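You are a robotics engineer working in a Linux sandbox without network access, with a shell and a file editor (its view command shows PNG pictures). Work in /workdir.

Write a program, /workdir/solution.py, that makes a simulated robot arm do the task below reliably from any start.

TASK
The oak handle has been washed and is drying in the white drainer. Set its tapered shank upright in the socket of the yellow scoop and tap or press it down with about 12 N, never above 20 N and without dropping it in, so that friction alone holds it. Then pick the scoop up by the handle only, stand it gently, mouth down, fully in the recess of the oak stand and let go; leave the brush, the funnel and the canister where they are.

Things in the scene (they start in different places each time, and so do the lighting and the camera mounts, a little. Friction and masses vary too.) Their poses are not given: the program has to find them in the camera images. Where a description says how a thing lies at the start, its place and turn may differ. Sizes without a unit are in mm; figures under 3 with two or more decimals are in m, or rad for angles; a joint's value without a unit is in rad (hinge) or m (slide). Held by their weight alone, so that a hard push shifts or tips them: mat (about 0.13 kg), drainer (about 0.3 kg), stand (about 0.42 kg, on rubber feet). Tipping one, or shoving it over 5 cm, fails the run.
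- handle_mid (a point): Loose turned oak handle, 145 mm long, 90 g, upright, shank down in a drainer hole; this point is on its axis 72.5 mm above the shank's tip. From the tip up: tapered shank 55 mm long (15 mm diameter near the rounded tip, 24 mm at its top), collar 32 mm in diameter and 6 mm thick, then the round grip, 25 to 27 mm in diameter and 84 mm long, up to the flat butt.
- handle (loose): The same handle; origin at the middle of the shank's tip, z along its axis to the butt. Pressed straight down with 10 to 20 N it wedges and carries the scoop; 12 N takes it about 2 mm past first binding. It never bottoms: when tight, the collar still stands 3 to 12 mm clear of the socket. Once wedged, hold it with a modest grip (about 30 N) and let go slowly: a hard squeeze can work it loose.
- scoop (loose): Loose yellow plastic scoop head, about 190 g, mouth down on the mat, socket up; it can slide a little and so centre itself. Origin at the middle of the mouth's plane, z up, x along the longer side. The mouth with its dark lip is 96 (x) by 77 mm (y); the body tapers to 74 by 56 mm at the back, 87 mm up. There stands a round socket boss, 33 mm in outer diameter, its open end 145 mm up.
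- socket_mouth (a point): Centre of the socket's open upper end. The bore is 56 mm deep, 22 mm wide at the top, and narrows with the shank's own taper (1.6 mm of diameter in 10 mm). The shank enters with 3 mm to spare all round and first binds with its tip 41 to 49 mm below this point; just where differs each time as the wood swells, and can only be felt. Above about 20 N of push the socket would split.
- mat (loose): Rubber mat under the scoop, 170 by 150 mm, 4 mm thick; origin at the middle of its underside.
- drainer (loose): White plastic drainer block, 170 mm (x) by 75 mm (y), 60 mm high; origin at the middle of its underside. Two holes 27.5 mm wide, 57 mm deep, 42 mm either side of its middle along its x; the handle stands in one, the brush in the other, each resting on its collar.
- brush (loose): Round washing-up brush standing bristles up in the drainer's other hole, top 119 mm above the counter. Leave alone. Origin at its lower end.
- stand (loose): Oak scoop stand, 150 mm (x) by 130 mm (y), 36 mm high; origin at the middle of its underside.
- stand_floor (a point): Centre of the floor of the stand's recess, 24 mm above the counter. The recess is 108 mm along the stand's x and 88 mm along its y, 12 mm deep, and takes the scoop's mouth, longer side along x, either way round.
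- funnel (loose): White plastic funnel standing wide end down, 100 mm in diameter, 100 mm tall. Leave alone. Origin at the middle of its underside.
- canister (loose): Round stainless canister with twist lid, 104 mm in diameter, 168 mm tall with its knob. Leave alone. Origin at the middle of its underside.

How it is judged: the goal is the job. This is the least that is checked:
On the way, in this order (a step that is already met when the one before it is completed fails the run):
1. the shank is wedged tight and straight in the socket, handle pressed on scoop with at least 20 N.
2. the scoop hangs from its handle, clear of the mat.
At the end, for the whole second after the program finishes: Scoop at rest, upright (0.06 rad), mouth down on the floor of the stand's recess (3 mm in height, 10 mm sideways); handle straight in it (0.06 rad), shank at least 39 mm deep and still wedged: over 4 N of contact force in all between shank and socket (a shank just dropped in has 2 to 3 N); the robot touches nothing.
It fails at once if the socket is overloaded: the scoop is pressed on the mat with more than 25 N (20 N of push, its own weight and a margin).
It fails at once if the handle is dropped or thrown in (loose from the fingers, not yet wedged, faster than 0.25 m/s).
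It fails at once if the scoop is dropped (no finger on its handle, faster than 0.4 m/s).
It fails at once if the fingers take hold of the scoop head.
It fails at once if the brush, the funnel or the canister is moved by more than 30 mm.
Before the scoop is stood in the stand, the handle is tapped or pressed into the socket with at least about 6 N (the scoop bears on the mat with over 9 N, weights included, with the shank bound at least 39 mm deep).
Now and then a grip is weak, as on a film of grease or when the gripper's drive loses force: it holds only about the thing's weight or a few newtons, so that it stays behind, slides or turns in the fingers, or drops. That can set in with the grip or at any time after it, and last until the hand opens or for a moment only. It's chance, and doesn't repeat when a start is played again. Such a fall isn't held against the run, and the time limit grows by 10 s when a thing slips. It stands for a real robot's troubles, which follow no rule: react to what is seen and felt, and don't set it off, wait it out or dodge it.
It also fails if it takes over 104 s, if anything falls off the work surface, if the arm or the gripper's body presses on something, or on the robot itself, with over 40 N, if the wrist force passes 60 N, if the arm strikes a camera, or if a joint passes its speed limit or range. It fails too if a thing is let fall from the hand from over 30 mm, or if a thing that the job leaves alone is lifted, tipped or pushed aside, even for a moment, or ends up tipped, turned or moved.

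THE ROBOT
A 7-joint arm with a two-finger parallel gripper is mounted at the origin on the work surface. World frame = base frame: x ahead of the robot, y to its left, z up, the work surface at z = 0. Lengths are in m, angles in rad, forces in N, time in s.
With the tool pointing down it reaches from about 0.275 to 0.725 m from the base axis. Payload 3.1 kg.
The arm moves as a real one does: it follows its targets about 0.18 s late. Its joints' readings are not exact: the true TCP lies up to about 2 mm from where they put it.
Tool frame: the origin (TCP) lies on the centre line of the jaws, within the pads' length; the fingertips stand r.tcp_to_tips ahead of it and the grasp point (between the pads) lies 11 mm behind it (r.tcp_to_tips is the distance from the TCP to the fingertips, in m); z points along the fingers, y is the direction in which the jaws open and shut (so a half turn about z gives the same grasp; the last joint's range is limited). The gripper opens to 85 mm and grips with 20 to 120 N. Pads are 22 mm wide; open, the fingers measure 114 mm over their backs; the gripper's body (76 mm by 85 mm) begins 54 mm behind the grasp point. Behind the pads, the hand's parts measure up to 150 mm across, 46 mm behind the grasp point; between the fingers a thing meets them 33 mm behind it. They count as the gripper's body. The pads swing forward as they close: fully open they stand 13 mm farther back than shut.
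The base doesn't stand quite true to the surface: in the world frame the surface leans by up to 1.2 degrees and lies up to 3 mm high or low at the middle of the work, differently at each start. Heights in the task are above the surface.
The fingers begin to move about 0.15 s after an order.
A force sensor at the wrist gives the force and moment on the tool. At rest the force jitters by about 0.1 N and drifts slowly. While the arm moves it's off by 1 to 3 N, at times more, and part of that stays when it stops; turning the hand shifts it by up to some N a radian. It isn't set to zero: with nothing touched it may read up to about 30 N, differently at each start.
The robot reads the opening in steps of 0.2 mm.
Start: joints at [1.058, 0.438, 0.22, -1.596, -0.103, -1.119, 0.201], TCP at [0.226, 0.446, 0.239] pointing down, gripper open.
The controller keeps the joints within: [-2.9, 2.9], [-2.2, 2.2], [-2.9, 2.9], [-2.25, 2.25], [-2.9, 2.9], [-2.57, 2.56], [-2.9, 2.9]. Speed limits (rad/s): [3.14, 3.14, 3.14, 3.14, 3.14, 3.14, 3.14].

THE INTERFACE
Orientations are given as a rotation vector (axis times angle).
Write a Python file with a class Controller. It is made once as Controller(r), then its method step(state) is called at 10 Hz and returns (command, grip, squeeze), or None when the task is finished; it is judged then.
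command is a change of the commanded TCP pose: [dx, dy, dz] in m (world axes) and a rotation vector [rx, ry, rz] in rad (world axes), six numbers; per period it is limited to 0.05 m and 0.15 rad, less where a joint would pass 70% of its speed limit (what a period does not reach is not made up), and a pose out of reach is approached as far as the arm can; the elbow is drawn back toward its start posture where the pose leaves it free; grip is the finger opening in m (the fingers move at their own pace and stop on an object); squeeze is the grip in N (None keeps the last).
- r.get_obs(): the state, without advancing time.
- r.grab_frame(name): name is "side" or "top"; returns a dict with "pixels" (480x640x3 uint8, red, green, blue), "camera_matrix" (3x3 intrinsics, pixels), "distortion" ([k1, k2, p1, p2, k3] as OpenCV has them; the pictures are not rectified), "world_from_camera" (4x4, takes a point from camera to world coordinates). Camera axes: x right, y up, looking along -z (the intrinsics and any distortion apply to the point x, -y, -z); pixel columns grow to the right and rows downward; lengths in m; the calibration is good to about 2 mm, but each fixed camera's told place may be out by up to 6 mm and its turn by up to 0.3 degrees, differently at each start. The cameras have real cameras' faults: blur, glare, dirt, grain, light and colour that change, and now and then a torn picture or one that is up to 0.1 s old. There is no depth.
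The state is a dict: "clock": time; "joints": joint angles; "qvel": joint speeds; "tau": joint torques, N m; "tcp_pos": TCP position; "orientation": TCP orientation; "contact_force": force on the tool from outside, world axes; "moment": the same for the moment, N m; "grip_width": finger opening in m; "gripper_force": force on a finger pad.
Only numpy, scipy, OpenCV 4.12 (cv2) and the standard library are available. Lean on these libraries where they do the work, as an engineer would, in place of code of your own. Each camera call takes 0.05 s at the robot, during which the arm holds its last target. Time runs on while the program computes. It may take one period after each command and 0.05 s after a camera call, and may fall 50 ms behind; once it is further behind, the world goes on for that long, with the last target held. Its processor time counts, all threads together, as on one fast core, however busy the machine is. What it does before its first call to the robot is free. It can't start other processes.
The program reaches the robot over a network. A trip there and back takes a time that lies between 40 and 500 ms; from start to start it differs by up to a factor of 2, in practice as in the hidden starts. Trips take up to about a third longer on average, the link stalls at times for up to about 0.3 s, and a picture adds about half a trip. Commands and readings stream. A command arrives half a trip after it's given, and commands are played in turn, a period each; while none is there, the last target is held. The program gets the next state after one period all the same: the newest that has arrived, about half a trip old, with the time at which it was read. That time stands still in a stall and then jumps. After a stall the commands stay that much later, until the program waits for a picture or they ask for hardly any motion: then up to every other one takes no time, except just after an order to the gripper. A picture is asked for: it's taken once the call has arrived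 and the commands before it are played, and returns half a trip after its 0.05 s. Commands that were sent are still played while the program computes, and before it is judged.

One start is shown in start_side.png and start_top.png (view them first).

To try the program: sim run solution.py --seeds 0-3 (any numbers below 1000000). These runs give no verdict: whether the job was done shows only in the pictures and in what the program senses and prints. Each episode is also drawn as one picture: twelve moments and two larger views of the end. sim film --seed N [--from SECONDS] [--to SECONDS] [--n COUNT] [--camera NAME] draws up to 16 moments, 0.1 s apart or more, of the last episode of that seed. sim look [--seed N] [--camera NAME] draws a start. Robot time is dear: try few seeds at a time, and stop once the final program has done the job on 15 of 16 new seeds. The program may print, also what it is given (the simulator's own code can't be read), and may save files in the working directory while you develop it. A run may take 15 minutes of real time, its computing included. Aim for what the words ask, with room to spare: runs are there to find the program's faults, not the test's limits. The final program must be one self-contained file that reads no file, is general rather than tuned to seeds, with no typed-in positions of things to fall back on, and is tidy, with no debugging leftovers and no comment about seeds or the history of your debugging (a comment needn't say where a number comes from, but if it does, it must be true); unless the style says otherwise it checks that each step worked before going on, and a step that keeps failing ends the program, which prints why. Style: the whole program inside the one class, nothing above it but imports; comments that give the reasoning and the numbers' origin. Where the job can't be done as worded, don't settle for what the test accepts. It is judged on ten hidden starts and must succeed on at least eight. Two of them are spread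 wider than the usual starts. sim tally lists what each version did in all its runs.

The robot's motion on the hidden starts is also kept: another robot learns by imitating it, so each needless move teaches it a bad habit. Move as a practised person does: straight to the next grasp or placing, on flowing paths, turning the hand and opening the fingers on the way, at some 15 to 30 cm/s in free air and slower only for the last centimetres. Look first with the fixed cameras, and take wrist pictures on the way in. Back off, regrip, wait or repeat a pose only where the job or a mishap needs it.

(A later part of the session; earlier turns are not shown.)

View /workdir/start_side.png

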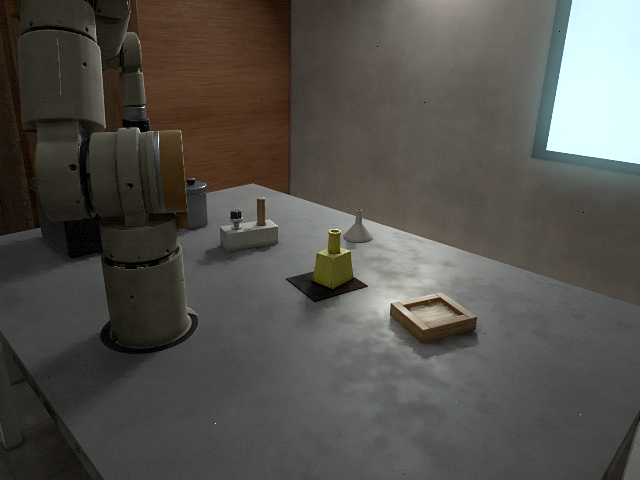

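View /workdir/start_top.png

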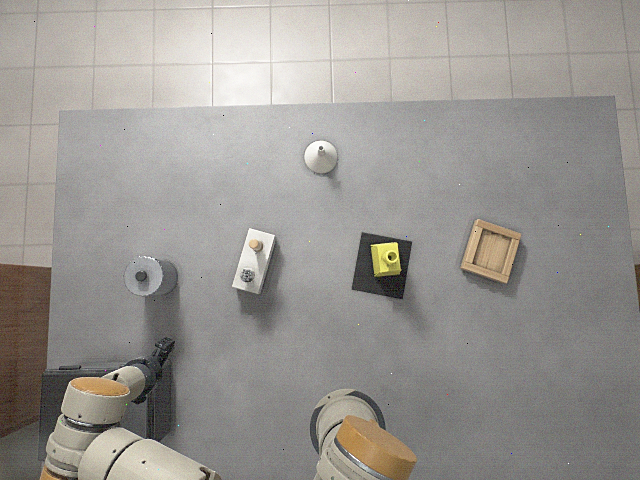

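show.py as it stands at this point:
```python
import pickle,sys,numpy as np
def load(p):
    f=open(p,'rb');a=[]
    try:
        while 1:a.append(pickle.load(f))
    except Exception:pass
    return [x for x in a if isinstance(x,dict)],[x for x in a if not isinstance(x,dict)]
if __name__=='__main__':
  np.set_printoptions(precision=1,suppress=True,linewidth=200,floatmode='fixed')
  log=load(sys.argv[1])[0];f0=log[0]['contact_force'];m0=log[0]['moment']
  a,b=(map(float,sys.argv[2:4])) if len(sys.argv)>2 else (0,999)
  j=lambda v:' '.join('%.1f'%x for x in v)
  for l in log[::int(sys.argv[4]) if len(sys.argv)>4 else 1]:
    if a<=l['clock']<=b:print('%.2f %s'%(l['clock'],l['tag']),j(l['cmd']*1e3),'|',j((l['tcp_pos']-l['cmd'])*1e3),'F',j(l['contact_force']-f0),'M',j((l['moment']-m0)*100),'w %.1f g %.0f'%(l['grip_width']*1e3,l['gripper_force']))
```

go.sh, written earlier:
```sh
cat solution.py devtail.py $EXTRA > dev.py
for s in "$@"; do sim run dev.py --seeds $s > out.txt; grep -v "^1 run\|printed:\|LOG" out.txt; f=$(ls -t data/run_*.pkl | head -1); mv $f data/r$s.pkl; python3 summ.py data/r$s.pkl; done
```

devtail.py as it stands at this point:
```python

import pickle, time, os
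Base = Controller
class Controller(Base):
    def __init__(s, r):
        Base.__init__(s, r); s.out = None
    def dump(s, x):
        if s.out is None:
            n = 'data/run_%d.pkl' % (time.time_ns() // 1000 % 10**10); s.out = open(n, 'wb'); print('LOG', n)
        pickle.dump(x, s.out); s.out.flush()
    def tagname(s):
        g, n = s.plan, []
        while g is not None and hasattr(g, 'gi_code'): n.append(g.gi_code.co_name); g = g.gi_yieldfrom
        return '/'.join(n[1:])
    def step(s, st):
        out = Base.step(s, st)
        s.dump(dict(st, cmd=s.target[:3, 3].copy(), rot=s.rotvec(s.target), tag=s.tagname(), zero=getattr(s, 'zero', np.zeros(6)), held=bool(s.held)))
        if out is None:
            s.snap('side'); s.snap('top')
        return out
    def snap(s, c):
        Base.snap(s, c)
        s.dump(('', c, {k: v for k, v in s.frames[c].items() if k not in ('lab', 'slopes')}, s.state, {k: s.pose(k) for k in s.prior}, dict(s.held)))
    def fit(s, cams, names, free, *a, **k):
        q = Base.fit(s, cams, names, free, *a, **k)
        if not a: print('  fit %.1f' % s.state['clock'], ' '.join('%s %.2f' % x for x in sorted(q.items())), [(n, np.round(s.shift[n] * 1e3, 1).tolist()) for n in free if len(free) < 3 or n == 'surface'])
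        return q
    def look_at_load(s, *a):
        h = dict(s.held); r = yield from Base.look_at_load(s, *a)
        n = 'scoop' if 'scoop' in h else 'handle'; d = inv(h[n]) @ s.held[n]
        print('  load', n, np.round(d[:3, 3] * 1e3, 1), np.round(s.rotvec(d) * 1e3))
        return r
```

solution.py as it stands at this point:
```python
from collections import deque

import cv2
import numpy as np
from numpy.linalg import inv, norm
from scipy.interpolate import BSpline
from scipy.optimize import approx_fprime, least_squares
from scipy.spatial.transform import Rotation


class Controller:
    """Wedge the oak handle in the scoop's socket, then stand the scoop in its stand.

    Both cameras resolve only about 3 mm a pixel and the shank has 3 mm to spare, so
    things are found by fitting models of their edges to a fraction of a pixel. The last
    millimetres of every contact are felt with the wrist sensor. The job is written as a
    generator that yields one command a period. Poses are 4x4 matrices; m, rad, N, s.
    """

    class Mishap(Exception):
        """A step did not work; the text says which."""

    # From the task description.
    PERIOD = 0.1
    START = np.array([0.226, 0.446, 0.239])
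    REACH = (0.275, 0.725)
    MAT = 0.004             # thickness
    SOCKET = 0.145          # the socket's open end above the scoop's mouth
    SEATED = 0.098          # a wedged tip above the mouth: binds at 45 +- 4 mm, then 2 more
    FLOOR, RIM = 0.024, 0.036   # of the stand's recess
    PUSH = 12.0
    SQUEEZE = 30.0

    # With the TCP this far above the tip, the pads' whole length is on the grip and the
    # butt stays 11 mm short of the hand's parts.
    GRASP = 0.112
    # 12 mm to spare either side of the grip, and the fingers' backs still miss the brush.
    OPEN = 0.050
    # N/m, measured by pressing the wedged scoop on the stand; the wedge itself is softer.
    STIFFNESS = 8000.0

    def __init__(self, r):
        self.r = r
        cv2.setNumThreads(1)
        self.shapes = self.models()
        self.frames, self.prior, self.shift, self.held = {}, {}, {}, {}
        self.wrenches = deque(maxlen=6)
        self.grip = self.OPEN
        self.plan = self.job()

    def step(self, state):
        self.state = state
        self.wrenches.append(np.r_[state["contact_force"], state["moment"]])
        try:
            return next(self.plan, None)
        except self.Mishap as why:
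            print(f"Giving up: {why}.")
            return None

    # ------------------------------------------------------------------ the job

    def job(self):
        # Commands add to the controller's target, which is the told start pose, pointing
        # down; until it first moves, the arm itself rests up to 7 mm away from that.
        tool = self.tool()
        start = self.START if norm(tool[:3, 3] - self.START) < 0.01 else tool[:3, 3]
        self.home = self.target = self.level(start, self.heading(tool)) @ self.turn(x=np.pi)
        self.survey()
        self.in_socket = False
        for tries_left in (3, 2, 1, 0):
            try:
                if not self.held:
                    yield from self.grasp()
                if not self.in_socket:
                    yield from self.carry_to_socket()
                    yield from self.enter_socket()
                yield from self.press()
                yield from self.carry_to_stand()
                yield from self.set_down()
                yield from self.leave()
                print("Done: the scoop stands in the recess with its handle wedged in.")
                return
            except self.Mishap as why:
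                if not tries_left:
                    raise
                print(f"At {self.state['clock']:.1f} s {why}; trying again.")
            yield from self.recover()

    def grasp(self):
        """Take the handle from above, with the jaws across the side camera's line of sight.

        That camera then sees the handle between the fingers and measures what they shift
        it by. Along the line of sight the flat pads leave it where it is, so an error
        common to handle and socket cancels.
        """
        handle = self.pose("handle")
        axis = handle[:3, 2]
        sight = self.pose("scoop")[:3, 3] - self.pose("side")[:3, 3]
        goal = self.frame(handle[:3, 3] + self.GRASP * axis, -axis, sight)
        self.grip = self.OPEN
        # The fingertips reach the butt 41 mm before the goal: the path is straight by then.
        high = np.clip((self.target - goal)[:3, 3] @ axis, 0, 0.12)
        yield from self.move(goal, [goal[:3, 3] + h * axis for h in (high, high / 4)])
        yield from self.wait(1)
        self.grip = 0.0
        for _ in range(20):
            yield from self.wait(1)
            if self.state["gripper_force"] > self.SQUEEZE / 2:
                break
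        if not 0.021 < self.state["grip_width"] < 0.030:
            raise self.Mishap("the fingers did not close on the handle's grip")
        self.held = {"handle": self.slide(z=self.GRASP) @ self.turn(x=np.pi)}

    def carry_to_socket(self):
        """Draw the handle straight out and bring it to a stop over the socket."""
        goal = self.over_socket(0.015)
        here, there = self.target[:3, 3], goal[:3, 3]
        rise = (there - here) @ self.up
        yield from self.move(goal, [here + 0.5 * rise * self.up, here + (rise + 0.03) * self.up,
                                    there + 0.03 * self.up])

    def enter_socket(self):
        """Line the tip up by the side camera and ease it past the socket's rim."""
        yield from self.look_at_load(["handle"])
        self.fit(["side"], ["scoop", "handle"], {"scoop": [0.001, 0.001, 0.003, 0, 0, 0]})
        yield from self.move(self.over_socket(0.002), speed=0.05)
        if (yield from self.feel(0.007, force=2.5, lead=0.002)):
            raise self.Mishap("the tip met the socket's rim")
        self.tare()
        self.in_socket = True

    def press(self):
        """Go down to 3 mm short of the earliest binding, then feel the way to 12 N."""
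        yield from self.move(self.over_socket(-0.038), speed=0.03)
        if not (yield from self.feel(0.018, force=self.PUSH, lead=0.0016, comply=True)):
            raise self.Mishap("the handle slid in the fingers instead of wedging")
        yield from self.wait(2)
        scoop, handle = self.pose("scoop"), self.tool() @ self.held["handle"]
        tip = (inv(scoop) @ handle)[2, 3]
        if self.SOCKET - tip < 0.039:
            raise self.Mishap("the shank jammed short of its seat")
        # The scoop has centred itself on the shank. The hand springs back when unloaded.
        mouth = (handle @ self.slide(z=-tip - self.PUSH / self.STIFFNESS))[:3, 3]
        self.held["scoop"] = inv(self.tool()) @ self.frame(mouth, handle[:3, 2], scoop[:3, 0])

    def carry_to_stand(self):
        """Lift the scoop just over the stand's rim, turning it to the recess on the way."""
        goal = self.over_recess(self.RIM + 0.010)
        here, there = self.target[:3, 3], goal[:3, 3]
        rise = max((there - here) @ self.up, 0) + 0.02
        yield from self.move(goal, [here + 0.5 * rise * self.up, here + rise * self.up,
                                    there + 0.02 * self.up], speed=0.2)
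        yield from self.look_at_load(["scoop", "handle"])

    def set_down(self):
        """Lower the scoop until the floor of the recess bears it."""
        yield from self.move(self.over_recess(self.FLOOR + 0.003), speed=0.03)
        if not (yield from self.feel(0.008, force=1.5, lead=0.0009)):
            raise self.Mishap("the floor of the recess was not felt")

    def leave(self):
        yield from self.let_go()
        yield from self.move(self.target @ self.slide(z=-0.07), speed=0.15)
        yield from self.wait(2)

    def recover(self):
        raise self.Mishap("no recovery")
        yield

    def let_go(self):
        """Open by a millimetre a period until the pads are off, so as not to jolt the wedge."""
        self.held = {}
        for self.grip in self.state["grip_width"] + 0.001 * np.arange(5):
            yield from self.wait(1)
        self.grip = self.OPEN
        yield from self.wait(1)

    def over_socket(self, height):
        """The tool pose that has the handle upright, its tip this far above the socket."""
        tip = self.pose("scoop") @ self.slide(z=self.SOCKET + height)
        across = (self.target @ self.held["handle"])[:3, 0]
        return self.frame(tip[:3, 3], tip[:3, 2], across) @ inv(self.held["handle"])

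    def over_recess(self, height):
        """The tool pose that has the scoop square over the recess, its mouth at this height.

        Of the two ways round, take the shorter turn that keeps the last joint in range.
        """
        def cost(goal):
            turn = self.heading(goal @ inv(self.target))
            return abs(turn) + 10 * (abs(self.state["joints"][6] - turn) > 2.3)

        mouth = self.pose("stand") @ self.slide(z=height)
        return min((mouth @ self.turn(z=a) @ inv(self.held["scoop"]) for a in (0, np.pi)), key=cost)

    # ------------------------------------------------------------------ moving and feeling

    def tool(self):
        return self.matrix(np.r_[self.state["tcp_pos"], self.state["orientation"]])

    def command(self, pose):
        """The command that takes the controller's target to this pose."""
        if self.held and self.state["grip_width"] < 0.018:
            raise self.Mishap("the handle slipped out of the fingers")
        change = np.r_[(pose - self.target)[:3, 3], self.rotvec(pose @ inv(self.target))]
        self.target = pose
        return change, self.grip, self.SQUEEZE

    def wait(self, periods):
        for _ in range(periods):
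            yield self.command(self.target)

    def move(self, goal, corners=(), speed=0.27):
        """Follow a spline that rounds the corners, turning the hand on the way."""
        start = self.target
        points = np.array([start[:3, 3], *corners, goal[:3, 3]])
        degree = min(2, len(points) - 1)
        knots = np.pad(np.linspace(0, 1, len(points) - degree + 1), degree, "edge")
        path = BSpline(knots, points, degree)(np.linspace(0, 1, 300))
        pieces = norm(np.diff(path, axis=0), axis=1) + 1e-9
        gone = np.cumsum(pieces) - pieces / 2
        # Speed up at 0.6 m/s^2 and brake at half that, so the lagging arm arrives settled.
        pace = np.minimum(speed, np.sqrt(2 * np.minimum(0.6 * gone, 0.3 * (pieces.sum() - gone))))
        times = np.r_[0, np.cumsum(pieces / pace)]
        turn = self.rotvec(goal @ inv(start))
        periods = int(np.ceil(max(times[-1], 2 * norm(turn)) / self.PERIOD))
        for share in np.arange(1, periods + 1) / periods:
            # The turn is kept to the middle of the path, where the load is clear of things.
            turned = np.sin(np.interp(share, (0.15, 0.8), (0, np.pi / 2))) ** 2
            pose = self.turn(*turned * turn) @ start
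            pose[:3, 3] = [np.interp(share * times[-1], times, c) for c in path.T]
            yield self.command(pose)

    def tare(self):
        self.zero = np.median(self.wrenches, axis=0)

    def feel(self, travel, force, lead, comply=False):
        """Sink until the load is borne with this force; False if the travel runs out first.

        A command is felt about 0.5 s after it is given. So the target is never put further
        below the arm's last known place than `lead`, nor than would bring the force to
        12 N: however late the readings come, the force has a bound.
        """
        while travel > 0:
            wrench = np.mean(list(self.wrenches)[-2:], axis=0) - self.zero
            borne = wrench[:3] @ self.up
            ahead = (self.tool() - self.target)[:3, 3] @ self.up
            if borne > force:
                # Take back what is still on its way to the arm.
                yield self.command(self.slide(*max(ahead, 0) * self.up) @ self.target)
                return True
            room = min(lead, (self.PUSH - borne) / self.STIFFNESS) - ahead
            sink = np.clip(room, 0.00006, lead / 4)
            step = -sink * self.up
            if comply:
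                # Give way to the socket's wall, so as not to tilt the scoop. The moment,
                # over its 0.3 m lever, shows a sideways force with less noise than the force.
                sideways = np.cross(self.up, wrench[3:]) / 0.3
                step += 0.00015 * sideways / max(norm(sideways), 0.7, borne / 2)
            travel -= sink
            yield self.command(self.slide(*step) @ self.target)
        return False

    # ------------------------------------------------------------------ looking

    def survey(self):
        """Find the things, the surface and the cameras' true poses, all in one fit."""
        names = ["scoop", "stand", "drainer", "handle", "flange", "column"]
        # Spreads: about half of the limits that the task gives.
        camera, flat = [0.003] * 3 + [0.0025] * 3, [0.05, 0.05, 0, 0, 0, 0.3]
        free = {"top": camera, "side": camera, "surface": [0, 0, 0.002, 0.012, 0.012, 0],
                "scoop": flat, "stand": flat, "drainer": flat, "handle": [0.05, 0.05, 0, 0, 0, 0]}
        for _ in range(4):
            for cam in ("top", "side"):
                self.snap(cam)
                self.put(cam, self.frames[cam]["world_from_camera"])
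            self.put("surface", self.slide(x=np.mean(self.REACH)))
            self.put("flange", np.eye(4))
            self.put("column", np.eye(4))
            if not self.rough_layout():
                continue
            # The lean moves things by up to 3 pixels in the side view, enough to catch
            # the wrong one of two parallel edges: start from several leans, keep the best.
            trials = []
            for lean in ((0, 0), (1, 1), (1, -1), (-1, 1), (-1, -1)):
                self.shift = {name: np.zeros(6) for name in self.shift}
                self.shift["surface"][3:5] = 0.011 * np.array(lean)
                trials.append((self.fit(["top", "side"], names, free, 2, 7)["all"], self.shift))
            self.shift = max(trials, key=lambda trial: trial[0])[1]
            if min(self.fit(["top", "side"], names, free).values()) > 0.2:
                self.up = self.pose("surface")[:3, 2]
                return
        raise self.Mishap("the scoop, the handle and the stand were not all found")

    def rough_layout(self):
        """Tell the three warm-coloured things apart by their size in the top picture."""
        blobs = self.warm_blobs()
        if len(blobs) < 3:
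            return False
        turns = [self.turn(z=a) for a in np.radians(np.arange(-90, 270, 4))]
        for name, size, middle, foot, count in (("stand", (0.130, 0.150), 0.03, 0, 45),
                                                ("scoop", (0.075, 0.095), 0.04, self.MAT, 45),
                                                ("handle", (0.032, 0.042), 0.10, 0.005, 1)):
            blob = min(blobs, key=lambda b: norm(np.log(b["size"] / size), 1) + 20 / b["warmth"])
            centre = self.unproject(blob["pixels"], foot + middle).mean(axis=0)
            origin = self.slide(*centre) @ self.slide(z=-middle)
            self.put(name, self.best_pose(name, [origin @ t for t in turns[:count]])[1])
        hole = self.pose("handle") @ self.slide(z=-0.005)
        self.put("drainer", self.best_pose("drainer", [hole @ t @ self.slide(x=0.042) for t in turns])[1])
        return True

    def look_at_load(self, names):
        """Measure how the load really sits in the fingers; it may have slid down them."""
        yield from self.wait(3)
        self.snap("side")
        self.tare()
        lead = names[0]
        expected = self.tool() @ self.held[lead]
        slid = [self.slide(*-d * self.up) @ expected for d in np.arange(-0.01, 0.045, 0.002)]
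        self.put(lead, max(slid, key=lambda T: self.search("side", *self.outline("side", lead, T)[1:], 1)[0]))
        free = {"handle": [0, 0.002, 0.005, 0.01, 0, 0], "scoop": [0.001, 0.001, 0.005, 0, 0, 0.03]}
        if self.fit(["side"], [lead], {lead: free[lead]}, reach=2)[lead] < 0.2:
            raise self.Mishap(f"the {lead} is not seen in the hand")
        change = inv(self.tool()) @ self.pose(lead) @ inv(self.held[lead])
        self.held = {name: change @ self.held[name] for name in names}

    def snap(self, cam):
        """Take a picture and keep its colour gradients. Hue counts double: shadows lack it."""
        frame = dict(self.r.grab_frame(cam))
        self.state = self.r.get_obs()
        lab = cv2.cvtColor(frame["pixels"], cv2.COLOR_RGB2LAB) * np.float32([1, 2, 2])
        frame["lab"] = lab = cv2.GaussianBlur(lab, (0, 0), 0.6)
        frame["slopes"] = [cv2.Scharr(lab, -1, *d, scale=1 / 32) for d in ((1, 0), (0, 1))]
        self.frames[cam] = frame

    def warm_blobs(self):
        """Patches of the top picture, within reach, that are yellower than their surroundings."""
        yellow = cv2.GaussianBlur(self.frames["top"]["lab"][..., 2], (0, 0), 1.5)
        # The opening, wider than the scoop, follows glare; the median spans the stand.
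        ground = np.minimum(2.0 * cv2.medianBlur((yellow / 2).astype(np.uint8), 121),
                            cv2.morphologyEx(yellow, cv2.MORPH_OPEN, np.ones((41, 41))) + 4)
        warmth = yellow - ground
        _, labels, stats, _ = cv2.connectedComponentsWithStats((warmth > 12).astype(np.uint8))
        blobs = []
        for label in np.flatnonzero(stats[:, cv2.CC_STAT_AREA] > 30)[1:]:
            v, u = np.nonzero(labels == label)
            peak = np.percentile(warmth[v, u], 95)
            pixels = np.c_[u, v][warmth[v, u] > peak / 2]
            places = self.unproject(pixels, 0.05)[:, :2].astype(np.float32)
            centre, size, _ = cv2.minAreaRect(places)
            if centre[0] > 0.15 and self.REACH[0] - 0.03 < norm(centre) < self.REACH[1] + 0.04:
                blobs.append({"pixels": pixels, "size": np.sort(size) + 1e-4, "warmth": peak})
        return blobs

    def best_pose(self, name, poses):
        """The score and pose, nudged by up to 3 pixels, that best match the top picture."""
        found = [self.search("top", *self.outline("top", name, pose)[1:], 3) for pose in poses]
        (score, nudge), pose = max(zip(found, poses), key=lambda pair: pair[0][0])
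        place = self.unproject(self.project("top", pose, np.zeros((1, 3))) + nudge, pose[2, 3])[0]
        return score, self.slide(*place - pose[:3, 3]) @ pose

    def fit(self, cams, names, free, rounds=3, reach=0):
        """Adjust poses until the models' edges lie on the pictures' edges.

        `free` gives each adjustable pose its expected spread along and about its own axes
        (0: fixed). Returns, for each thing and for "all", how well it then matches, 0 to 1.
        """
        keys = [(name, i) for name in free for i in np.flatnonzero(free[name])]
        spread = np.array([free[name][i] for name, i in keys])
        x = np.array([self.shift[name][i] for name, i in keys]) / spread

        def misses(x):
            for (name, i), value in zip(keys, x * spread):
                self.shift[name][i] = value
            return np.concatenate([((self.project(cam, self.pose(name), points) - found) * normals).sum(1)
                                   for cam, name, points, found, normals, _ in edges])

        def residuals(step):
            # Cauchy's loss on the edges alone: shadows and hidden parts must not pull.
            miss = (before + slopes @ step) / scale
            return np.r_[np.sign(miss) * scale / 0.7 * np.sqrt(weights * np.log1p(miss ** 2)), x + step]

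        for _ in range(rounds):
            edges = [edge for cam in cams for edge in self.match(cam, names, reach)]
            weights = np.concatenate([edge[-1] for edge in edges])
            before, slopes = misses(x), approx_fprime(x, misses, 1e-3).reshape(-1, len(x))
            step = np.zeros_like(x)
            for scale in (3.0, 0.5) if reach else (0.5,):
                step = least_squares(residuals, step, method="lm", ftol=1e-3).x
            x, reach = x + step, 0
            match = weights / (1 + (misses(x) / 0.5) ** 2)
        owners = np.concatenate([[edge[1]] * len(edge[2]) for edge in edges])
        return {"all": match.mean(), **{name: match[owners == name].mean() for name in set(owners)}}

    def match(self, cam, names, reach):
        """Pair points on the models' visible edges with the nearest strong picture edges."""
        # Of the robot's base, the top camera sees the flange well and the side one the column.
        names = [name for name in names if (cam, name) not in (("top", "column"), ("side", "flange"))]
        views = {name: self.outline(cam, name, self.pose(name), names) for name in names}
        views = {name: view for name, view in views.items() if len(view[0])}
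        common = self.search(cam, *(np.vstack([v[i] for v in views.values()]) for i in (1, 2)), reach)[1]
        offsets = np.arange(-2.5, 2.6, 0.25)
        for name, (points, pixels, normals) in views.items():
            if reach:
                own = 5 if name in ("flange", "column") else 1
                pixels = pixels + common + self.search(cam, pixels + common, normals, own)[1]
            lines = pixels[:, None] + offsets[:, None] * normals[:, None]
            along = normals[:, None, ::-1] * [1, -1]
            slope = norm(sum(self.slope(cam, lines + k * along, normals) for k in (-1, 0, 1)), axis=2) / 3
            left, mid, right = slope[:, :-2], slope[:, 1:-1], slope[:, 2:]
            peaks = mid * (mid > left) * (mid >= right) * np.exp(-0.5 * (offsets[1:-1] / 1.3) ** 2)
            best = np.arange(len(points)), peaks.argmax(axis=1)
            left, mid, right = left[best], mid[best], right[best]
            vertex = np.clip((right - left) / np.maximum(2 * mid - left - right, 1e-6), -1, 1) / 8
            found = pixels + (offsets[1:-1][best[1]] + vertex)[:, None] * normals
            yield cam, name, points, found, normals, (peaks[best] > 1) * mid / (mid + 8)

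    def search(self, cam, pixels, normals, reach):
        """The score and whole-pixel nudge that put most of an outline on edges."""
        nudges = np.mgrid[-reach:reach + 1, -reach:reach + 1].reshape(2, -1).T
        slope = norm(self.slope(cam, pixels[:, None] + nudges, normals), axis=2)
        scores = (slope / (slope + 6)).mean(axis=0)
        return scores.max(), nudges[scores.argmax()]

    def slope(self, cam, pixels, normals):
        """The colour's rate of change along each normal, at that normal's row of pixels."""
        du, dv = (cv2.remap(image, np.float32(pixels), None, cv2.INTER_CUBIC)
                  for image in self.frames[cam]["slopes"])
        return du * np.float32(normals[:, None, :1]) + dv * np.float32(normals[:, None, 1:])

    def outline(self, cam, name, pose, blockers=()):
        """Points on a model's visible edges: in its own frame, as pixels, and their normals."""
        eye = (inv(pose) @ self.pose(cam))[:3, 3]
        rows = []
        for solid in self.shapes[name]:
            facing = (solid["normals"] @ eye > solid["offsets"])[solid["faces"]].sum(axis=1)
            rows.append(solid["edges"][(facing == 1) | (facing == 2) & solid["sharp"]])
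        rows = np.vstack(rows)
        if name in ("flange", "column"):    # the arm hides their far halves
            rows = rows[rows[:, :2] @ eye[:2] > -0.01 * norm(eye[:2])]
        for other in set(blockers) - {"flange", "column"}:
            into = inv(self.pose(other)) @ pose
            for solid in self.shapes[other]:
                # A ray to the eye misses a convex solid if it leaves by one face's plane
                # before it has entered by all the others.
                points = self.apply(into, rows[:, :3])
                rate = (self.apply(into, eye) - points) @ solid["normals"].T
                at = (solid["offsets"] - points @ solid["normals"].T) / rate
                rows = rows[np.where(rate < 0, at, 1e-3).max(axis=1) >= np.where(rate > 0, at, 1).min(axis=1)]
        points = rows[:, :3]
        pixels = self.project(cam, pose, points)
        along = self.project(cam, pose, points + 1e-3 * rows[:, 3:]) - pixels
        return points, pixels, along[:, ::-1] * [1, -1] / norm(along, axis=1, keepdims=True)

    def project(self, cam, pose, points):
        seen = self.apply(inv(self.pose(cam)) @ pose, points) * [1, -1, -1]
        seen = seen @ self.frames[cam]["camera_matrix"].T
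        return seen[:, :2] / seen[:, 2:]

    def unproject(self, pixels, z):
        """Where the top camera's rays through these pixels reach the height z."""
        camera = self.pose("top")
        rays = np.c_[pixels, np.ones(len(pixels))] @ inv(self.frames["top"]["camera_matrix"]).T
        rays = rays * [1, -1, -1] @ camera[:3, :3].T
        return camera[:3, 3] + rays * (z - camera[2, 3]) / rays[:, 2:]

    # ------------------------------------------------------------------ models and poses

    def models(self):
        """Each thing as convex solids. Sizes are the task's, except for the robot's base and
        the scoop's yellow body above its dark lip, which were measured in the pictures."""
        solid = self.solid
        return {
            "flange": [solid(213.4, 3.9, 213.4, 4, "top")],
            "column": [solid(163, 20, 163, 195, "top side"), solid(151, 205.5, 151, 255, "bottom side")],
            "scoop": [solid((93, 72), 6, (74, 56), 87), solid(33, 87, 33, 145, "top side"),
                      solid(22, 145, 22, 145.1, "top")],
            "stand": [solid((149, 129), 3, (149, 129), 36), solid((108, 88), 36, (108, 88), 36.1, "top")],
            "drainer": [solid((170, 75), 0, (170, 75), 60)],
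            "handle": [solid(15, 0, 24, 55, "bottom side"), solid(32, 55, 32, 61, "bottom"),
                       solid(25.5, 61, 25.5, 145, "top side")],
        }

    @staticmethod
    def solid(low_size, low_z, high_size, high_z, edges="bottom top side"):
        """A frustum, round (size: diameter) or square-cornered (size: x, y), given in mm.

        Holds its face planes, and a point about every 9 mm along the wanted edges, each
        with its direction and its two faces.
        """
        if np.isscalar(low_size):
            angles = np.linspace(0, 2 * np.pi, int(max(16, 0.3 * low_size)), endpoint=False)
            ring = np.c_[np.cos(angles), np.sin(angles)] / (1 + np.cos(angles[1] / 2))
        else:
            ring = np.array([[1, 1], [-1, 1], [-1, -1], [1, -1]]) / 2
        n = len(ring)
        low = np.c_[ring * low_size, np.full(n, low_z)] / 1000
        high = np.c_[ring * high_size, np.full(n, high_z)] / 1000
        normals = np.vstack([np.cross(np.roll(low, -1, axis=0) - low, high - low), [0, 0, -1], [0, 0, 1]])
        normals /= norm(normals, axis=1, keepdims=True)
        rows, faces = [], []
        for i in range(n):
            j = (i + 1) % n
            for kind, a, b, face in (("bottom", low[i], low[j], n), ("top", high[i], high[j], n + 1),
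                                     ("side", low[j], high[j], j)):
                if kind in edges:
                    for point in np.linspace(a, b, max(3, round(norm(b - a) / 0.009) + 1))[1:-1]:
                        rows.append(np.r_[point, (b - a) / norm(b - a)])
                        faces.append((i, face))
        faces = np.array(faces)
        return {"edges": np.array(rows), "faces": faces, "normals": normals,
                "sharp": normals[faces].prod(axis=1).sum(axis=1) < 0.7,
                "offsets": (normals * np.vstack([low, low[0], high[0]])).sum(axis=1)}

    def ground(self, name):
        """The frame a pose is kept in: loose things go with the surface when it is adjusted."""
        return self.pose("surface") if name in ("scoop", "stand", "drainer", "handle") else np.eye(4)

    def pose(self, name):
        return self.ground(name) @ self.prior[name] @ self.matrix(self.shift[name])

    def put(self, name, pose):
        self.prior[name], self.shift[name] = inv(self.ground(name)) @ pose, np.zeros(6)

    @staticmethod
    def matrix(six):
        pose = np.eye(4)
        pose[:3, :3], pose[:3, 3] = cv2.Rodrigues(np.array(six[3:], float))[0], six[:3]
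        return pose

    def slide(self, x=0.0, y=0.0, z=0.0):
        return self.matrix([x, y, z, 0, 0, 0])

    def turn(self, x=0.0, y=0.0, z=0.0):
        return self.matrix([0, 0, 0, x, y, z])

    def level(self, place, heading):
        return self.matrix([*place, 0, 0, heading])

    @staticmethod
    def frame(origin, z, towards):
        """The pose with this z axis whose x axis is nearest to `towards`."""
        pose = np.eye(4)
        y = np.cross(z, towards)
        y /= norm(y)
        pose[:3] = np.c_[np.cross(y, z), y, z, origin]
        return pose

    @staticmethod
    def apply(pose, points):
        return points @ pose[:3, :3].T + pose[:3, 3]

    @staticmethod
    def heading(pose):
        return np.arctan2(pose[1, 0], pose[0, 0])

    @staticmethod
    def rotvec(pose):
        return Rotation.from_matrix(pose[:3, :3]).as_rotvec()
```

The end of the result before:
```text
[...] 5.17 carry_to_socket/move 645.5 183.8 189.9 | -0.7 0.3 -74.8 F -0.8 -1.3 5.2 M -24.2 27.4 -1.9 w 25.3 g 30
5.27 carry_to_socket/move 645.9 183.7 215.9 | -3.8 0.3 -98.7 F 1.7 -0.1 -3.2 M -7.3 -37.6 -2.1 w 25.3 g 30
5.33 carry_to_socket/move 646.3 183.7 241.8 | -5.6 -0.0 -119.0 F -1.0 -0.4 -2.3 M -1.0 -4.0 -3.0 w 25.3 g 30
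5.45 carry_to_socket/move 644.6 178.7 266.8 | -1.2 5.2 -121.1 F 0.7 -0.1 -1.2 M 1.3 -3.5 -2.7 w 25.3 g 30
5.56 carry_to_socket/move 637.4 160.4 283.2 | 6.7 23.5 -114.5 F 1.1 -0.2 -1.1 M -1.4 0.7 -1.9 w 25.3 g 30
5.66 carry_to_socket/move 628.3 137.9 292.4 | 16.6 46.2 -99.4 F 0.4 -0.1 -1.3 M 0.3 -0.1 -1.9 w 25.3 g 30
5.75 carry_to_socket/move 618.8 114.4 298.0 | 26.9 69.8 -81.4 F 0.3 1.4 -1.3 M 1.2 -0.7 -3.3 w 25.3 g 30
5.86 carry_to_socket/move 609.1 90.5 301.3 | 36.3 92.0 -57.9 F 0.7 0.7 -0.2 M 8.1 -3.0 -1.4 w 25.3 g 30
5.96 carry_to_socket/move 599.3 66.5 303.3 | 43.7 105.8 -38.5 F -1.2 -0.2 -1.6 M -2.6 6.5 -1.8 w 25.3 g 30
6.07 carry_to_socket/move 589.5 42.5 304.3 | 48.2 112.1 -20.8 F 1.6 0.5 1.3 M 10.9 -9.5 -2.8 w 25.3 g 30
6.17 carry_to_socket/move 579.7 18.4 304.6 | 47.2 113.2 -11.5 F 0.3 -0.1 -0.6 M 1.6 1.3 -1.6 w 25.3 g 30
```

```bash
cd /workdir; python3 - <<'E'
from show import load
import numpy as np
np.set_printoptions(precision=1,suppress=True,linewidth=200,floatmode='fixed')
for f,a,b in(('r3',3.5,4.7),('p0',4.9,6.3),('p0',28.7,30.4)):
    L=[l for l in load(f'data/{f}.pkl')[0] if a<l['clock']<b];q0=L[-4]['joints']
    for l in L:print('%.2f'%l['clock'],(l['joints']-q0)*1e3,l['tau'],'%.1f %.1f'%(l['tcp_pos'][2]*1e3,l['contact_force'][2]-L[0]['contact_force'][2]))
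    print()
from scipy.optimize import least_squares
from scipy.spatial.transform import Rotation as R
L=sum([load(f'data/{f}.pkl')[0][::4] for f in('r1','r2','r3')],[])
def fk(q,d,sg):
    T=R.identity();p=np.zeros(3)
    for i in range(7):
        T=T*R.from_euler('zy'[i%2],q[i]*sg[i])
        if i%2==0:p=p+T.apply([0,0,d[i//2]])
    return p,T
for sg in([1,1,1,-1,1,-1,1],[1,1,1,-1,1,1,1]):
    r=least_squares(lambda d:np.concatenate([fk(l['joints'],d,sg)[0]-l['tcp_pos'] for l in L]),[.3,.4,.4,.3]);print(r.x*1e3,r.fun.std()*1e3,[(fk(l['joints'],r.x,sg)[1].inv()*R.from_rotvec(l['orientation'])).as_rotvec() for l in L[:60:20]])
E
```

```text
3.54 [ 12.8 -22.1 -20.2  22.5  24.3 -38.1 -20.5] [-15.6 -52.2  -5.2   9.5  -5.1   3.0   0.6] 130.9 0.0
3.64 [ 11.6  -9.6 -20.1  14.5  19.5 -20.3 -16.1] [-15.7 -56.2   2.8   9.8  -5.2   3.0   0.6] 122.7 0.0
3.74 [ 10.0  -2.2 -17.3   9.4  15.3  -9.1 -12.7] [-15.1 -56.1   1.5   9.3  -5.1   3.0   0.6] 117.5 0.2
3.85 [  8.3   0.8 -13.1   6.0  11.8  -3.1  -9.7] [-15.9 -53.0   0.4   8.6  -5.2   3.1   0.6] 115.0 0.0
3.91 [  7.2   1.0 -11.2   4.8  10.0  -1.6  -8.2] [-15.8 -50.8   0.8   8.3  -5.1   3.1   0.6] 114.5 0.1
4.04 [ 4.7  1.0 -7.2  2.4  6.5  0.1 -5.3] [-15.6 -54.0   1.1   8.0  -5.1   3.2   0.6] 113.8 0.2
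4.16 [ 2.6  0.6 -4.0  1.0  3.6  0.4 -2.9] [-15.9 -59.6   1.4   7.0  -5.1   3.5   0.6] 113.5 7.3
4.26 [ 0.9  0.2 -1.4  0.4  1.3  0.1 -1.1] [-16.0 -65.0   1.7   5.8  -5.0   3.8   0.6] 113.4 14.1
4.32 [0.0 0.0 0.0 0.0 0.0 0.0 0.0] [-16.3 -68.1   1.9   5.2  -4.9   4.0   0.6] 113.4 17.7
4.44 [-1.9 -0.4  2.9 -0.7 -2.6 -0.3  2.1] [-17.0 -82.8   2.3   4.6  -4.8   3.3   0.6] 113.3 25.4
4.55 [-4.1 -1.4  5.9 -1.7 -4.3 -0.5  3.4] [ -16.7 -107.3    2.9    8.3   -4.8   -3.2    0.6] 113.4 13.4
4.64 [-6.7 -7.0 10.2 -2.5 -4.2 -9.8  3.9] [ -15.5 -131.5    1.0   22.1   -4.9   -4.9    0.6] 115.8 -1.8

4.95 [ 30.3  -7.4 -47.2  34.2  40.9 -35.7 -32.8] [-17.5 -55.7  -0.0  10.8  -5.3   3.1   0.6] 132.3 0.0
5.06 [ 26.8   2.0 -41.3  25.2  34.9 -18.7 -28.2] [-17.5 -57.6   0.1  10.8  -5.4   3.0   0.6] 124.7 -0.3
5.16 [ 23.4   6.0 -36.2  19.7  29.9  -9.7 -24.3] [-17.4 -56.7   0.3  10.3  -5.3   3.1   0.6] 120.9 -0.4
5.24 [ 20.6   6.5 -31.9  16.5  26.1  -6.0 -21.3] [-17.3 -54.6   0.4   9.8  -5.3   3.2   0.6] 119.6 0.4
5.35 [ 17.0   6.5 -26.4  13.4  21.4  -3.6 -17.5] [-17.5 -62.9   0.6   9.0  -5.3   3.2   0.6] 118.6 0.6
5.45 [ 13.9   6.4 -21.5  10.7  17.4  -2.5 -14.2] [-17.4 -74.3   0.6   9.3  -5.3   3.3   0.6] 117.7 0.5
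5.53 [ 11.3   6.5 -17.6   8.7  14.1  -1.9 -11.6] [-17.4 -86.3   0.7   9.2  -5.3   3.2   0.6] 117.0 0.3
5.64 [  8.1   6.5 -12.6   6.2  10.1  -1.3  -8.3] [ -17.4 -105.8    0.8    9.1   -5.2    3.2    0.6] 116.2 0.2
5.75 [ 5.0  5.4 -7.8  3.7  6.4 -0.8 -5.2] [ -17.1 -108.9    0.6    9.6   -5.3    3.3    0.5] 115.9 0.1
5.86 [ 2.2  2.2 -3.4  1.6  2.7 -0.3 -2.2] [ -17.4 -104.3    0.9    9.3   -5.3    3.2    0.6] 116.9 -0.5
5.94 [0.0 0.0 0.0 0.0 0.0 0.0 0.0] [ -17.4 -103.7    1.0    9.2   -5.3    3.4    0.6] 117.5 -0.5
6.05 [-2.8 -2.0  4.2 -2.1 -3.4  0.4  2.8] [ -17.4 -104.3    1.0    9.3   -5.3    3.3    0.6] 117.8 -0.5
6.16 [-5.4 -3.5  8.3 -4.1 -6.6  0.8  5.4] [ -17.4 -104.6    1.0    9.3   -5.3    3.3    0.6] 118.0 -0.6
6.26 [-7.8 -4.7 11.9 -5.8 -9.5  1.1  7.8] [ -17.4 -104.5    1.1    9.4   -5.3    3.3    0.6] 118.1 -0.6

28.72 [-3.9 -2.1  6.5  1.6 -2.8 -6.3  1.8] [ 15.6 -56.9 -10.3  13.8   1.5   3.2  -0.6] 239.6 0.0
28.84 [-3.5 -1.7  5.7  1.2 -2.4 -5.2  1.7] [ 15.5 -56.4 -10.6  13.5   1.3   3.4  -0.6] 239.2 1.8
28.95 [-3.0 -1.6  5.1  1.0 -2.1 -4.3  1.5] [ 14.9 -54.3 -10.9  12.8   1.2   3.6  -0.6] 239.1 4.7
29.05 [-2.5 -1.5  4.5  0.8 -1.8 -3.6  1.4] [ 14.5 -52.2 -11.1  12.0   1.2   3.8  -0.7] 239.0 8.5
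29.13 [-2.2 -1.5  4.0  0.6 -1.7 -3.0  1.3] [ 14.3 -50.7 -11.1  11.4   1.2   4.0  -0.6] 238.9 11.8
29.23 [-1.9 -1.5  3.4  0.6 -1.5 -2.4  1.2] [ 14.2 -49.1 -11.2  10.8   1.2   4.2  -0.6] 238.9 14.0
29.35 [-1.4 -1.5  2.6  0.4 -1.3 -1.6  1.0] [ 14.0 -47.4 -11.3  10.3   1.2   4.4  -0.5] 238.8 17.5
29.44 [-1.0 -1.4  2.0  0.4 -1.0 -1.3  0.8] [ 13.8 -46.7 -11.1  10.1   1.2   4.5  -0.6] 238.8 18.6
29.54 [-0.7 -1.4  1.5  0.5 -0.8 -1.1  0.7] [ 13.9 -46.4 -11.3  10.2   1.2   4.6  -0.6] 238.8 19.3
29.65 [-0.5 -1.4  1.1  0.5 -0.6 -1.0  0.5] [ 13.9 -46.0 -11.3  10.6   1.3   4.6  -0.6] 238.8 19.6
29.70 [-0.4 -1.4  1.0  0.5 -0.6 -0.9  0.5] [ 13.9 -45.9 -11.2  10.8   1.2   4.5  -0.6] 238.8 19.8
29.84 [-0.1 -1.3  0.4  0.2 -0.4 -0.4  0.3] [ 13.9 -45.8 -11.2  11.3   1.3   4.3  -0.6] 238.7 11.6
29.94 [-0.2 -0.1  0.2 -0.0 -0.1 -0.0  0.1] [ 14.6 -52.4 -11.2  11.7   1.1   4.1  -0.6] 237.9 11.6
30.02 [0.0 0.0 0.0 0.0 0.0 0.0 0.0] [ 14.2 -50.4 -11.3  11.9   1.2   4.0  -0.6] 237.8 12.4
30.14 [-0.0  1.1 -0.5 -0.6 -0.2  1.3 -0.1] [ 14.9 -55.5 -10.9  12.2   1.4   3.3  -0.5] 237.0 3.9
30.15 [-0.0  1.2 -0.5 -0.6 -0.1  1.2 -0.1] [ 14.9 -56.0 -10.9  12.3   1.4   3.2  -0.7] 236.9 3.5
30.32 [-0.1  1.7 -1.2 -0.5 -0.3  1.3 -0.2] [ 16.1 -56.1 -10.4  12.4   2.0   3.1  -0.6] 236.6 2.5

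[-308.8  593.4  258.0 -143.1] 18.814029301678865 [array([ 0.0, -0.0,  3.1]), array([ 0.0, -0.0,  3.1]), array([0.0, 0.0, 3.1])]
[-173.4  596.4  253.2    5.0] 18.79621273064056 [array([ 2.8, -0.6,  1.4]), array([2.2, 2.0, 1.0]), array([2.1, 1.9, 1.3])]
```

```bash
cd /workdir; cat > ed.py <<'E'
import re
def rep(s,a,b):
    assert s.count(a)==1,(s.count(a),a); return s.replace(a,b)
def fn(s,name,new):
    m=re.search(r'    def %s\(.*?(?=\n    (def |# ---|@))'%name,s,re.S); return s[:m.start()]+new.strip('\n')+'\n'+s[m.end():]
E
python3 - <<'E'
from ed import *
s=open('solution.py').read()
s=rep(s,"""        yield from self.wait(1)
        self.grip = 0.0
        for _ in range(20):
            yield from self.wait(1)
            if""","""        self.grip = 0.0
        # Joint friction lets the arm sag by 2 mm after it stops, which would press the
        # gripped handle down with 25 N: start to ease up as the pads arrive.
        for rise in [0, 0] + [0.001] * 5 + [0] * 10:
            yield self.command(self.slide(*rise * axis) @ self.target)
            if""")
s=rep(s,"""        self.held = {"handle": self.slide(z=self.GRASP) @ self.turn(x=np.pi)}
""","""        # The jaws centre the handle and set it straight between them.
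        height = (self.tool() - handle)[:3, 3] @ axis
        self.held = {"handle": self.slide(z=height) @ self.turn(x=np.pi)}
""")
s=fn(s,'enter_socket','''
    def enter_socket(self):
        """Line the tip up by the side camera and ease it past the socket's rim.

        That camera cannot tell near from far, so if the tip meets the rim, the error is
        along its line of sight: try there, in steps smaller than the 6 mm of play.
        """
        yield from self.look_at_load("handle")
        self.put("scoop", self.pose("scoop"))
        self.fit(["side"], ["scoop", "handle"], {"scoop": [0.0005, 0.0005, 0, 0, 0, 0]})
        scoop = self.pose("scoop")
        sight = self.frame(scoop[:3, 3], self.up, (scoop - self.pose("side"))[:3, 3])[:3, 0]
        for further in (0, 0.0045, -0.0045, 0.009, -0.009):
            self.put("scoop", self.slide(*further * sight) @ scoop)
            yield from self.move(self.over_socket(0.002), speed=0.05)
            if not (yield from self.feel(0.008, force=3.0, lead=0.002)):
                self.in_socket = True
                return
            yield from self.move(self.over_socket(0.006), speed=0.05)
            yield from self.wait(4)
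        self.put("scoop", scoop)
        raise self.Mishap("the tip kept meeting the socket's rim")
''')
s=fn(s,'press','''
    def press(self):
        """Go down to 2 mm short of the earliest binding, then feel the way to 12 N."""
        goal = self.over_socket(-0.039)
        if (self.target - goal)[:3, 3] @ self.up > 0.005:
            self.tare()
            yield from self.move(goal, speed=0.04)
        if not (yield from self.feel(0.019, force=self.PUSH, lead=0.0024)):
            raise self.Mishap("the handle slid in the fingers instead of wedging")
        scoop, handle = self.pose("scoop"), self.tool() @ self.held["handle"]
        tip = (inv(scoop) @ handle)[2, 3]
        if self.SOCKET - tip < 0.039:
            raise self.Mishap("the shank jammed short of its seat")
        # The scoop has centred itself on the shank.
        mouth = (handle @ self.slide(z=-tip))[:3, 3]
        self.put("scoop", self.frame(mouth, scoop[:3, 2], scoop[:3, 0]))
        self.held["scoop"] = inv(self.tool()) @ self.pose("scoop")
''')
s=rep(s,'self.look_at_load(["scoop", "handle"])','self.look_at_load("scoop")')
s=rep(s,"self.feel(0.008, force=1.5, lead=0.0009)","self.feel(0.012, force=1.5, lead=0.0009)")
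s=fn(s,'feel','''
    def feel(self, travel, force, lead):
        """Sink until the load is borne with this force; False if the travel runs out first.

        A command is felt about 0.5 s after it is given, and the arm pushes with about 8 N
        for each mm it is held short of its target (both measured). So the target keeps
        within `lead` of the arm's last known place, which bounds the force however late the
        readings come, and it slows to a creep as the force nears 12 N.
        """
        while travel > 0:
            borne = (np.mean(list(self.forces)[-2:], axis=0) - self.zero) @ self.up
            ahead = (self.tool() - self.target)[:3, 3] @ self.up
            if borne > force:
                # Take back what is still on its way to the arm.
                yield self.command(self.slide(*max(ahead, 0) * self.up) @ self.target)
                return True
            sink = max(0.00007, min(lead - ahead, lead / 4.5 * (1 - max(borne, 0) / self.PUSH) ** 2))
            travel -= sink
            yield self.command(self.slide(*-sink * self.up) @ self.target)
        return False
''')
s=s.replace("self.wrenches.append(np.r_[state[\"contact_force\"], state[\"moment\"]])",'self.forces.append(state["contact_force"])').replace("self.wrenches","self.forces")
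s=rep(s,"""    # N/m, measured by pressing the wedged scoop on the stand; the wedge itself is softer.
    STIFFNESS = 8000.0
""","")
s=fn(s,'look_at_load','''
    def look_at_load(self, name):
        """Measure how the load really sits in the fingers; it may have slid down them."""
        yield from self.wait(3)
        self.snap("side")
        self.tare()
        expected = self.tool() @ self.held[name]
        slid = [expected @ self.slide(z=-d) for d in np.arange(-0.01, 0.045, 0.002)]
        self.put(name, max(slid, key=lambda pose: self.score("side", name, pose, 1)[0]))
        free = {"handle": [0, 0.002, 0.005, 0.005, 0, 0], "scoop": [0.001, 0.001, 0.005, 0, 0, 0.03]}
        if self.fit(["side"], [name], {name: free[name]}, reach=2)[name] < 0.2:
            raise self.Mishap(f"the {name} is not seen in the hand")
        # Unless it has clearly slid, the arm knows the load's height better than the camera.
        rise = (inv(expected) @ self.pose(name))[2, 3]
        seen = self.pose(name) @ self.slide(z=-rise if -0.003 < rise < 0.005 else 0)
        change = inv(self.tool()) @ seen @ inv(self.held[name])
        self.held = {part: change @ pose for part, pose in self.held.items()}
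''')
s=rep(s,'self.search("top", *self.outline("top", name, pose)[1:], 3)','self.score("top", name, pose, 3)')
s=rep(s,'''    def search(self, cam''','''    def score(self, cam, name, pose, reach):
        return self.search(cam, *self.outline(cam, name, pose)[1:], reach)

    def search(self, cam''')
s=fn(s,'recover','''
    def recover(self):
        if self.held and self.state["grip_width"] > 0.018 and not self.in_socket:
            return
        yield from self.let_go()
        yield from self.wait(3)
        self.snap("side")
        self.snap("top")
        if self.in_socket:
            self.rest = self.pose("scoop") @ self.slide(z=self.SEATED)
        self.put("handle", self.rest)
        if self.fit(["side"], ["scoop", "drainer", "handle"], {"handle": [0.001, 0.001, 0.003, 0, 0, 0]}, reach=2)["handle"] > 0.3:
            return
        yield from self.move(self.home, [self.target[:3, 3] + 0.1 * self.up])
        raise self.Mishap("lost")
''')
s=rep(s,'''        handle = self.pose("handle")
        axis''','''        self.rest = handle = self.pose("handle")
        axis''')
open('solution.py','w').write(s)
d=open('devtail.py').read()
d=d.replace("d = inv(h[n]) @ s.held[n]","d = inv(s.tool() @ h[n]) @ s.pose(n)")
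open('devtail.py','w').write(d)
E
bash go.sh 3 4 5 6 7 8
```

```text
seed 3: ran (27.0 s, 0.64 s of it while the program computed)
  peaks (forces smoothed over 0.04 s; joint_speed as a share of its limit): {'wrist_N': 18.83, 'joint_speed': 0.22}
      fit 0.6 all 0.57 column 0.51 drainer 0.54 flange 0.72 handle 0.51 scoop 0.59 stand 0.60 [('surface', [0.0, 0.0, -3.9, 1.6, -17.8, 0.0])]
      fit 7.0 all 0.38 handle 0.38 [('handle', [0.0, 0.4, 3.8, 0.2, 0.0, 0.0])]
      load handle [0.  0.4 3.8] [ 0. -0.  0.]
      fit 7.0 all 0.47 handle 0.38 scoop 0.52 [('scoop', [-0.0, 0.1, 0.0, 0.0, 0.0, 0.0])]
      fit 18.9 all 0.52 scoop 0.52 [('scoop', [0.5, -0.0, 2.4, 0.0, 0.0, 18.3])]
      load scoop [ 0.5 -0.   2.4] [-0.  0. 18.]
    Done: the scoop stands in the recess with its handle wedged in.
seed 3 drawn, picture: /workdir/pics/film_32_3.png
   carry_to_socket  4.0-6.2 w 25.3-25.3 g 30-31 
   enter_socket     6.3-9.8 w 25.3-25.3 g 30-30 Fz 0.0 lat 0.7
   press            9.8-15.3 w 25.3-25.3 g 30-31 Fz 12.6 lat 3.9
   carry_to_stand   15.4-18.4 w 25.3-25.3 g 30-31 Fz 13.1 lat 3.7
   set_down         18.5-23.2 w 25.3-25.3 g 30-30 Fz 2.1 lat 0.8
   leave            23.3-24.9 w 25.3-49.9 g 0-30 Fz 4.4 lat 1.2
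seed 4: ran (30.77 s, 0.62 s of it while the program computed)
  peaks (forces smoothed over 0.04 s; joint_speed as a share of its limit): {'wrist_N': 14.25, 'joint_speed': 0.37}
      fit 0.6 all 0.57 column 0.51 drainer 0.56 flange 0.62 handle 0.65 scoop 0.56 stand 0.58 [('surface', [0.0, 0.0, 1.0, -1.1, 13.4, 0.0])]
      fit 9.4 all 0.36 handle 0.36 [('handle', [0.0, -1.3, -0.6, 0.9, 0.0, 0.0])]
      load handle [ 0.  -1.3  7.4] [ 1.  0. -0.]
      fit 9.4 all 0.45 handle 0.36 scoop 0.50 [('scoop', [-0.0, 0.0, 0.0, 0.0, 0.0, 0.0])]
      fit 23.1 all 0.48 scoop 0.48 [('scoop', [-1.0, 0.4, -0.8, 0.0, 0.0, -26.3])]
      load scoop [-1.   0.4  3.2] [  0.   0. -26.]
    Done: the scoop stands in the recess with its handle wedged in.
seed 4 drawn, picture: /workdir/pics/film_33_4.png
   carry_to_socket  6.1-8.6 w 25.3-25.3 g 29-30 
   enter_socket     8.7-12.4 w 25.3-25.3 g 30-30 Fz 0.6 lat 1.1
   press            12.5-20.3 w 25.3-25.3 g 30-31 Fz 12.5 lat 2.2
   carry_to_stand   20.4-22.6 w 25.3-25.3 g 30-31 Fz 13.4 lat 2.9
   set_down         22.7-27.0 w 25.3-25.3 g 30-30 Fz 3.2 lat 1.0
   leave            27.1-28.7 w 25.3-49.9 g 0-30 Fz 8.5 lat 2.1
seed 5: ran (25.97 s, 0.74 s of it while the program computed)
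  peaks (forces smoothed over 0.04 s; joint_speed as a share of its limit): {'wrist_N': 17.55, 'joint_speed': 0.21}
      fit 0.9 all 0.51 column 0.61 drainer 0.45 flange 0.75 handle 0.42 scoop 0.56 stand 0.48 [('surface', [0.0, 0.0, -2.3, 16.1, 5.7, 0.0])]
      fit 7.6 all 0.45 handle 0.45 [('handle', [0.0, -1.0, 3.4, 0.7, 0.0, 0.0])]
      load handle [ 0.  -1.   3.4] [ 1.  0. -0.]
      fit 7.6 all 0.51 handle 0.45 scoop 0.54 [('scoop', [0.0, 0.2, 0.0, 0.0, 0.0, 0.0])]
      fit 18.5 all 0.51 scoop 0.51 [('scoop', [-0.6, 0.6, 0.9, 0.0, 0.0, 4.9])]
      load scoop [-0.6  0.6  0.9] [-0. -0.  5.]
    Done: the scoop stands in the recess with its handle wedged in.
seed 5 drawn, picture: /workdir/pics/film_34_5.png
   carry_to_socket  4.4-6.7 w 25.3-25.3 g 29-31 
   enter_socket     6.8-10.6 w 25.3-25.3 g 29-29 Fz 0.8 lat 0.7
   press            10.7-15.7 w 25.3-25.3 g 29-31 Fz 13.0 lat 3.4
   carry_to_stand   15.8-17.9 w 25.3-25.3 g 30-31 Fz 12.8 lat 4.8
   set_down         18.1-22.0 w 25.3-25.3 g 30-30 Fz 2.0 lat 0.8
   leave            22.1-23.6 w 25.3-49.9 g 0-30 Fz 5.7 lat 1.6
seed 6: ran (28.94 s, 0.68 s of it while the program computed)
  peaks (forces smoothed over 0.04 s; joint_speed as a share of its limit): {'wrist_N': 16.76, 'joint_speed': 0.25}
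      fit 0.6 all 0.58 column 0.44 drainer 0.59 flange 0.69 handle 0.55 scoop 0.60 stand 0.60 [('surface', [0.0, 0.0, 2.3, 1.9, 12.5, 0.0])]
      fit 8.8 all 0.42 handle 0.42 [('handle', [0.0, -1.5, -0.3, 1.3, 0.0, 0.0])]
      load handle [-0.  -1.5  1.7] [ 1. -0. -0.]
      fit 8.8 all 0.49 handle 0.42 scoop 0.53 [('scoop', [0.1, -0.1, 0.0, 0.0, 0.0, 0.0])]
      fit 22.4 all 0.41 scoop 0.41 [('scoop', [-3.7, 1.8, -0.2, 0.0, 0.0, -21.4])]
      load scoop [-3.7  1.8 -0.2] [  0.  -0. -21.]
    Done: the scoop stands in the recess with its handle wedged in.
seed 6 drawn, picture: /workdir/pics/film_35_6.png
   carry_to_socket  5.9-8.0 w 25.3-25.3 g 29-31 
   enter_socket     8.1-11.7 w 25.3-25.3 g 29-29 Fz 0.5 lat 0.4
   press            11.8-17.9 w 25.3-25.3 g 29-30 Fz 12.3 lat 4.4
   carry_to_stand   18.0-21.9 w 25.3-25.3 g 30-30 Fz 12.6 lat 4.5
   set_down         22.1-25.0 w 25.3-25.3 g 30-30 Fz 2.5 lat 0.7
   leave            25.1-26.7 w 25.3-49.9 g 0-31 Fz 6.6 lat 1.6
seed 7: ran (26.28 s, 0.7 s of it while the program computed)
  peaks (forces smoothed over 0.04 s; joint_speed as a share of its limit): {'wrist_N': 19.51, 'joint_speed': 0.23}
      fit 0.6 all 0.60 column 0.60 drainer 0.51 flange 0.72 handle 0.55 scoop 0.60 stand 0.65 [('surface', [0.0, 0.0, -0.6, 16.3, -7.2, 0.0])]
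      fit 7.0 all 0.48 handle 0.48 [('handle', [0.0, 1.7, 0.5, -2.3, 0.0, 0.0])]
      load handle [0.  1.7 2.5] [-2.  0.  0.]
      fit 7.0 all 0.50 handle 0.48 scoop 0.52 [('scoop', [0.1, -0.0, 0.0, 0.0, 0.0, 0.0])]
      fit 18.4 all 0.49 scoop 0.49 [('scoop', [0.5, -0.6, -2.1, 0.0, 0.0, 12.7])]
      load scoop [ 0.5 -0.6  1.9] [-0.  0. 13.]
    Done: the scoop stands in the recess with its handle wedged in.
seed 7 drawn, picture: /workdir/pics/film_36_7.png
   carry_to_socket  3.9-6.3 w 25.3-25.3 g 29-31 
   enter_socket     6.4-9.6 w 25.3-25.3 g 29-30 Fz 0.4 lat 0.4
   press            9.7-15.4 w 25.3-25.3 g 29-30 Fz 12.2 lat 4.1
   carry_to_stand   15.5-18.0 w 25.3-25.3 g 30-30 Fz 13.6 lat 4.7
   set_down         18.1-22.5 w 25.3-25.3 g 30-30 Fz 1.8 lat 0.6
   leave            22.6-24.2 w 25.3-49.9 g 0-30 Fz 5.1 lat 1.3
seed 8: ran (27.43 s, 0.69 s of it while the program computed)
  peaks (forces smoothed over 0.04 s; joint_speed as a share of its limit): {'wrist_N': 19.89, 'joint_speed': 0.3}
      fit 0.7 all 0.53 column 0.58 drainer 0.56 flange 0.65 handle 0.47 scoop 0.47 stand 0.55 [('surface', [0.0, 0.0, -1.0, -2.2, 8.1, 0.0])]
      fit 8.9 all 0.47 handle 0.47 [('handle', [0.0, 0.3, 0.0, -0.0, 0.0, 0.0])]
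      load handle [0.  0.3 2. ] [-0. -0.  0.]
      fit 8.9 all 0.48 handle 0.47 scoop 0.48 [('scoop', [0.0, 0.0, 0.0, 0.0, 0.0, 0.0])]
      fit 20.5 all 0.52 scoop 0.52 [('scoop', [-0.7, 0.6, 1.7, 0.0, 0.0, 13.2])]
      load scoop [-0.7  0.6  1.7] [ 0. -0. 13.]
    Done: the scoop stands in the recess with its handle wedged in.
seed 8 drawn, picture: /workdir/pics/film_37_8.png
   carry_to_socket  5.6-8.0 w 25.3-25.3 g 29-31 
   enter_socket     8.2-11.9 w 25.3-25.3 g 29-30 Fz 0.7 lat 0.6
   press            12.1-17.6 w 25.3-25.3 g 29-31 Fz 12.5 lat 3.8
   carry_to_stand   17.8-20.1 w 25.3-25.3 g 30-31 Fz 14.1 lat 3.9
   set_down         20.2-23.6 w 25.3-25.3 g 30-30 Fz 2.3 lat 1.0
   leave            23.7-25.3 w 25.3-49.9 g 0-30 Fz 5.4 lat 1.8
```

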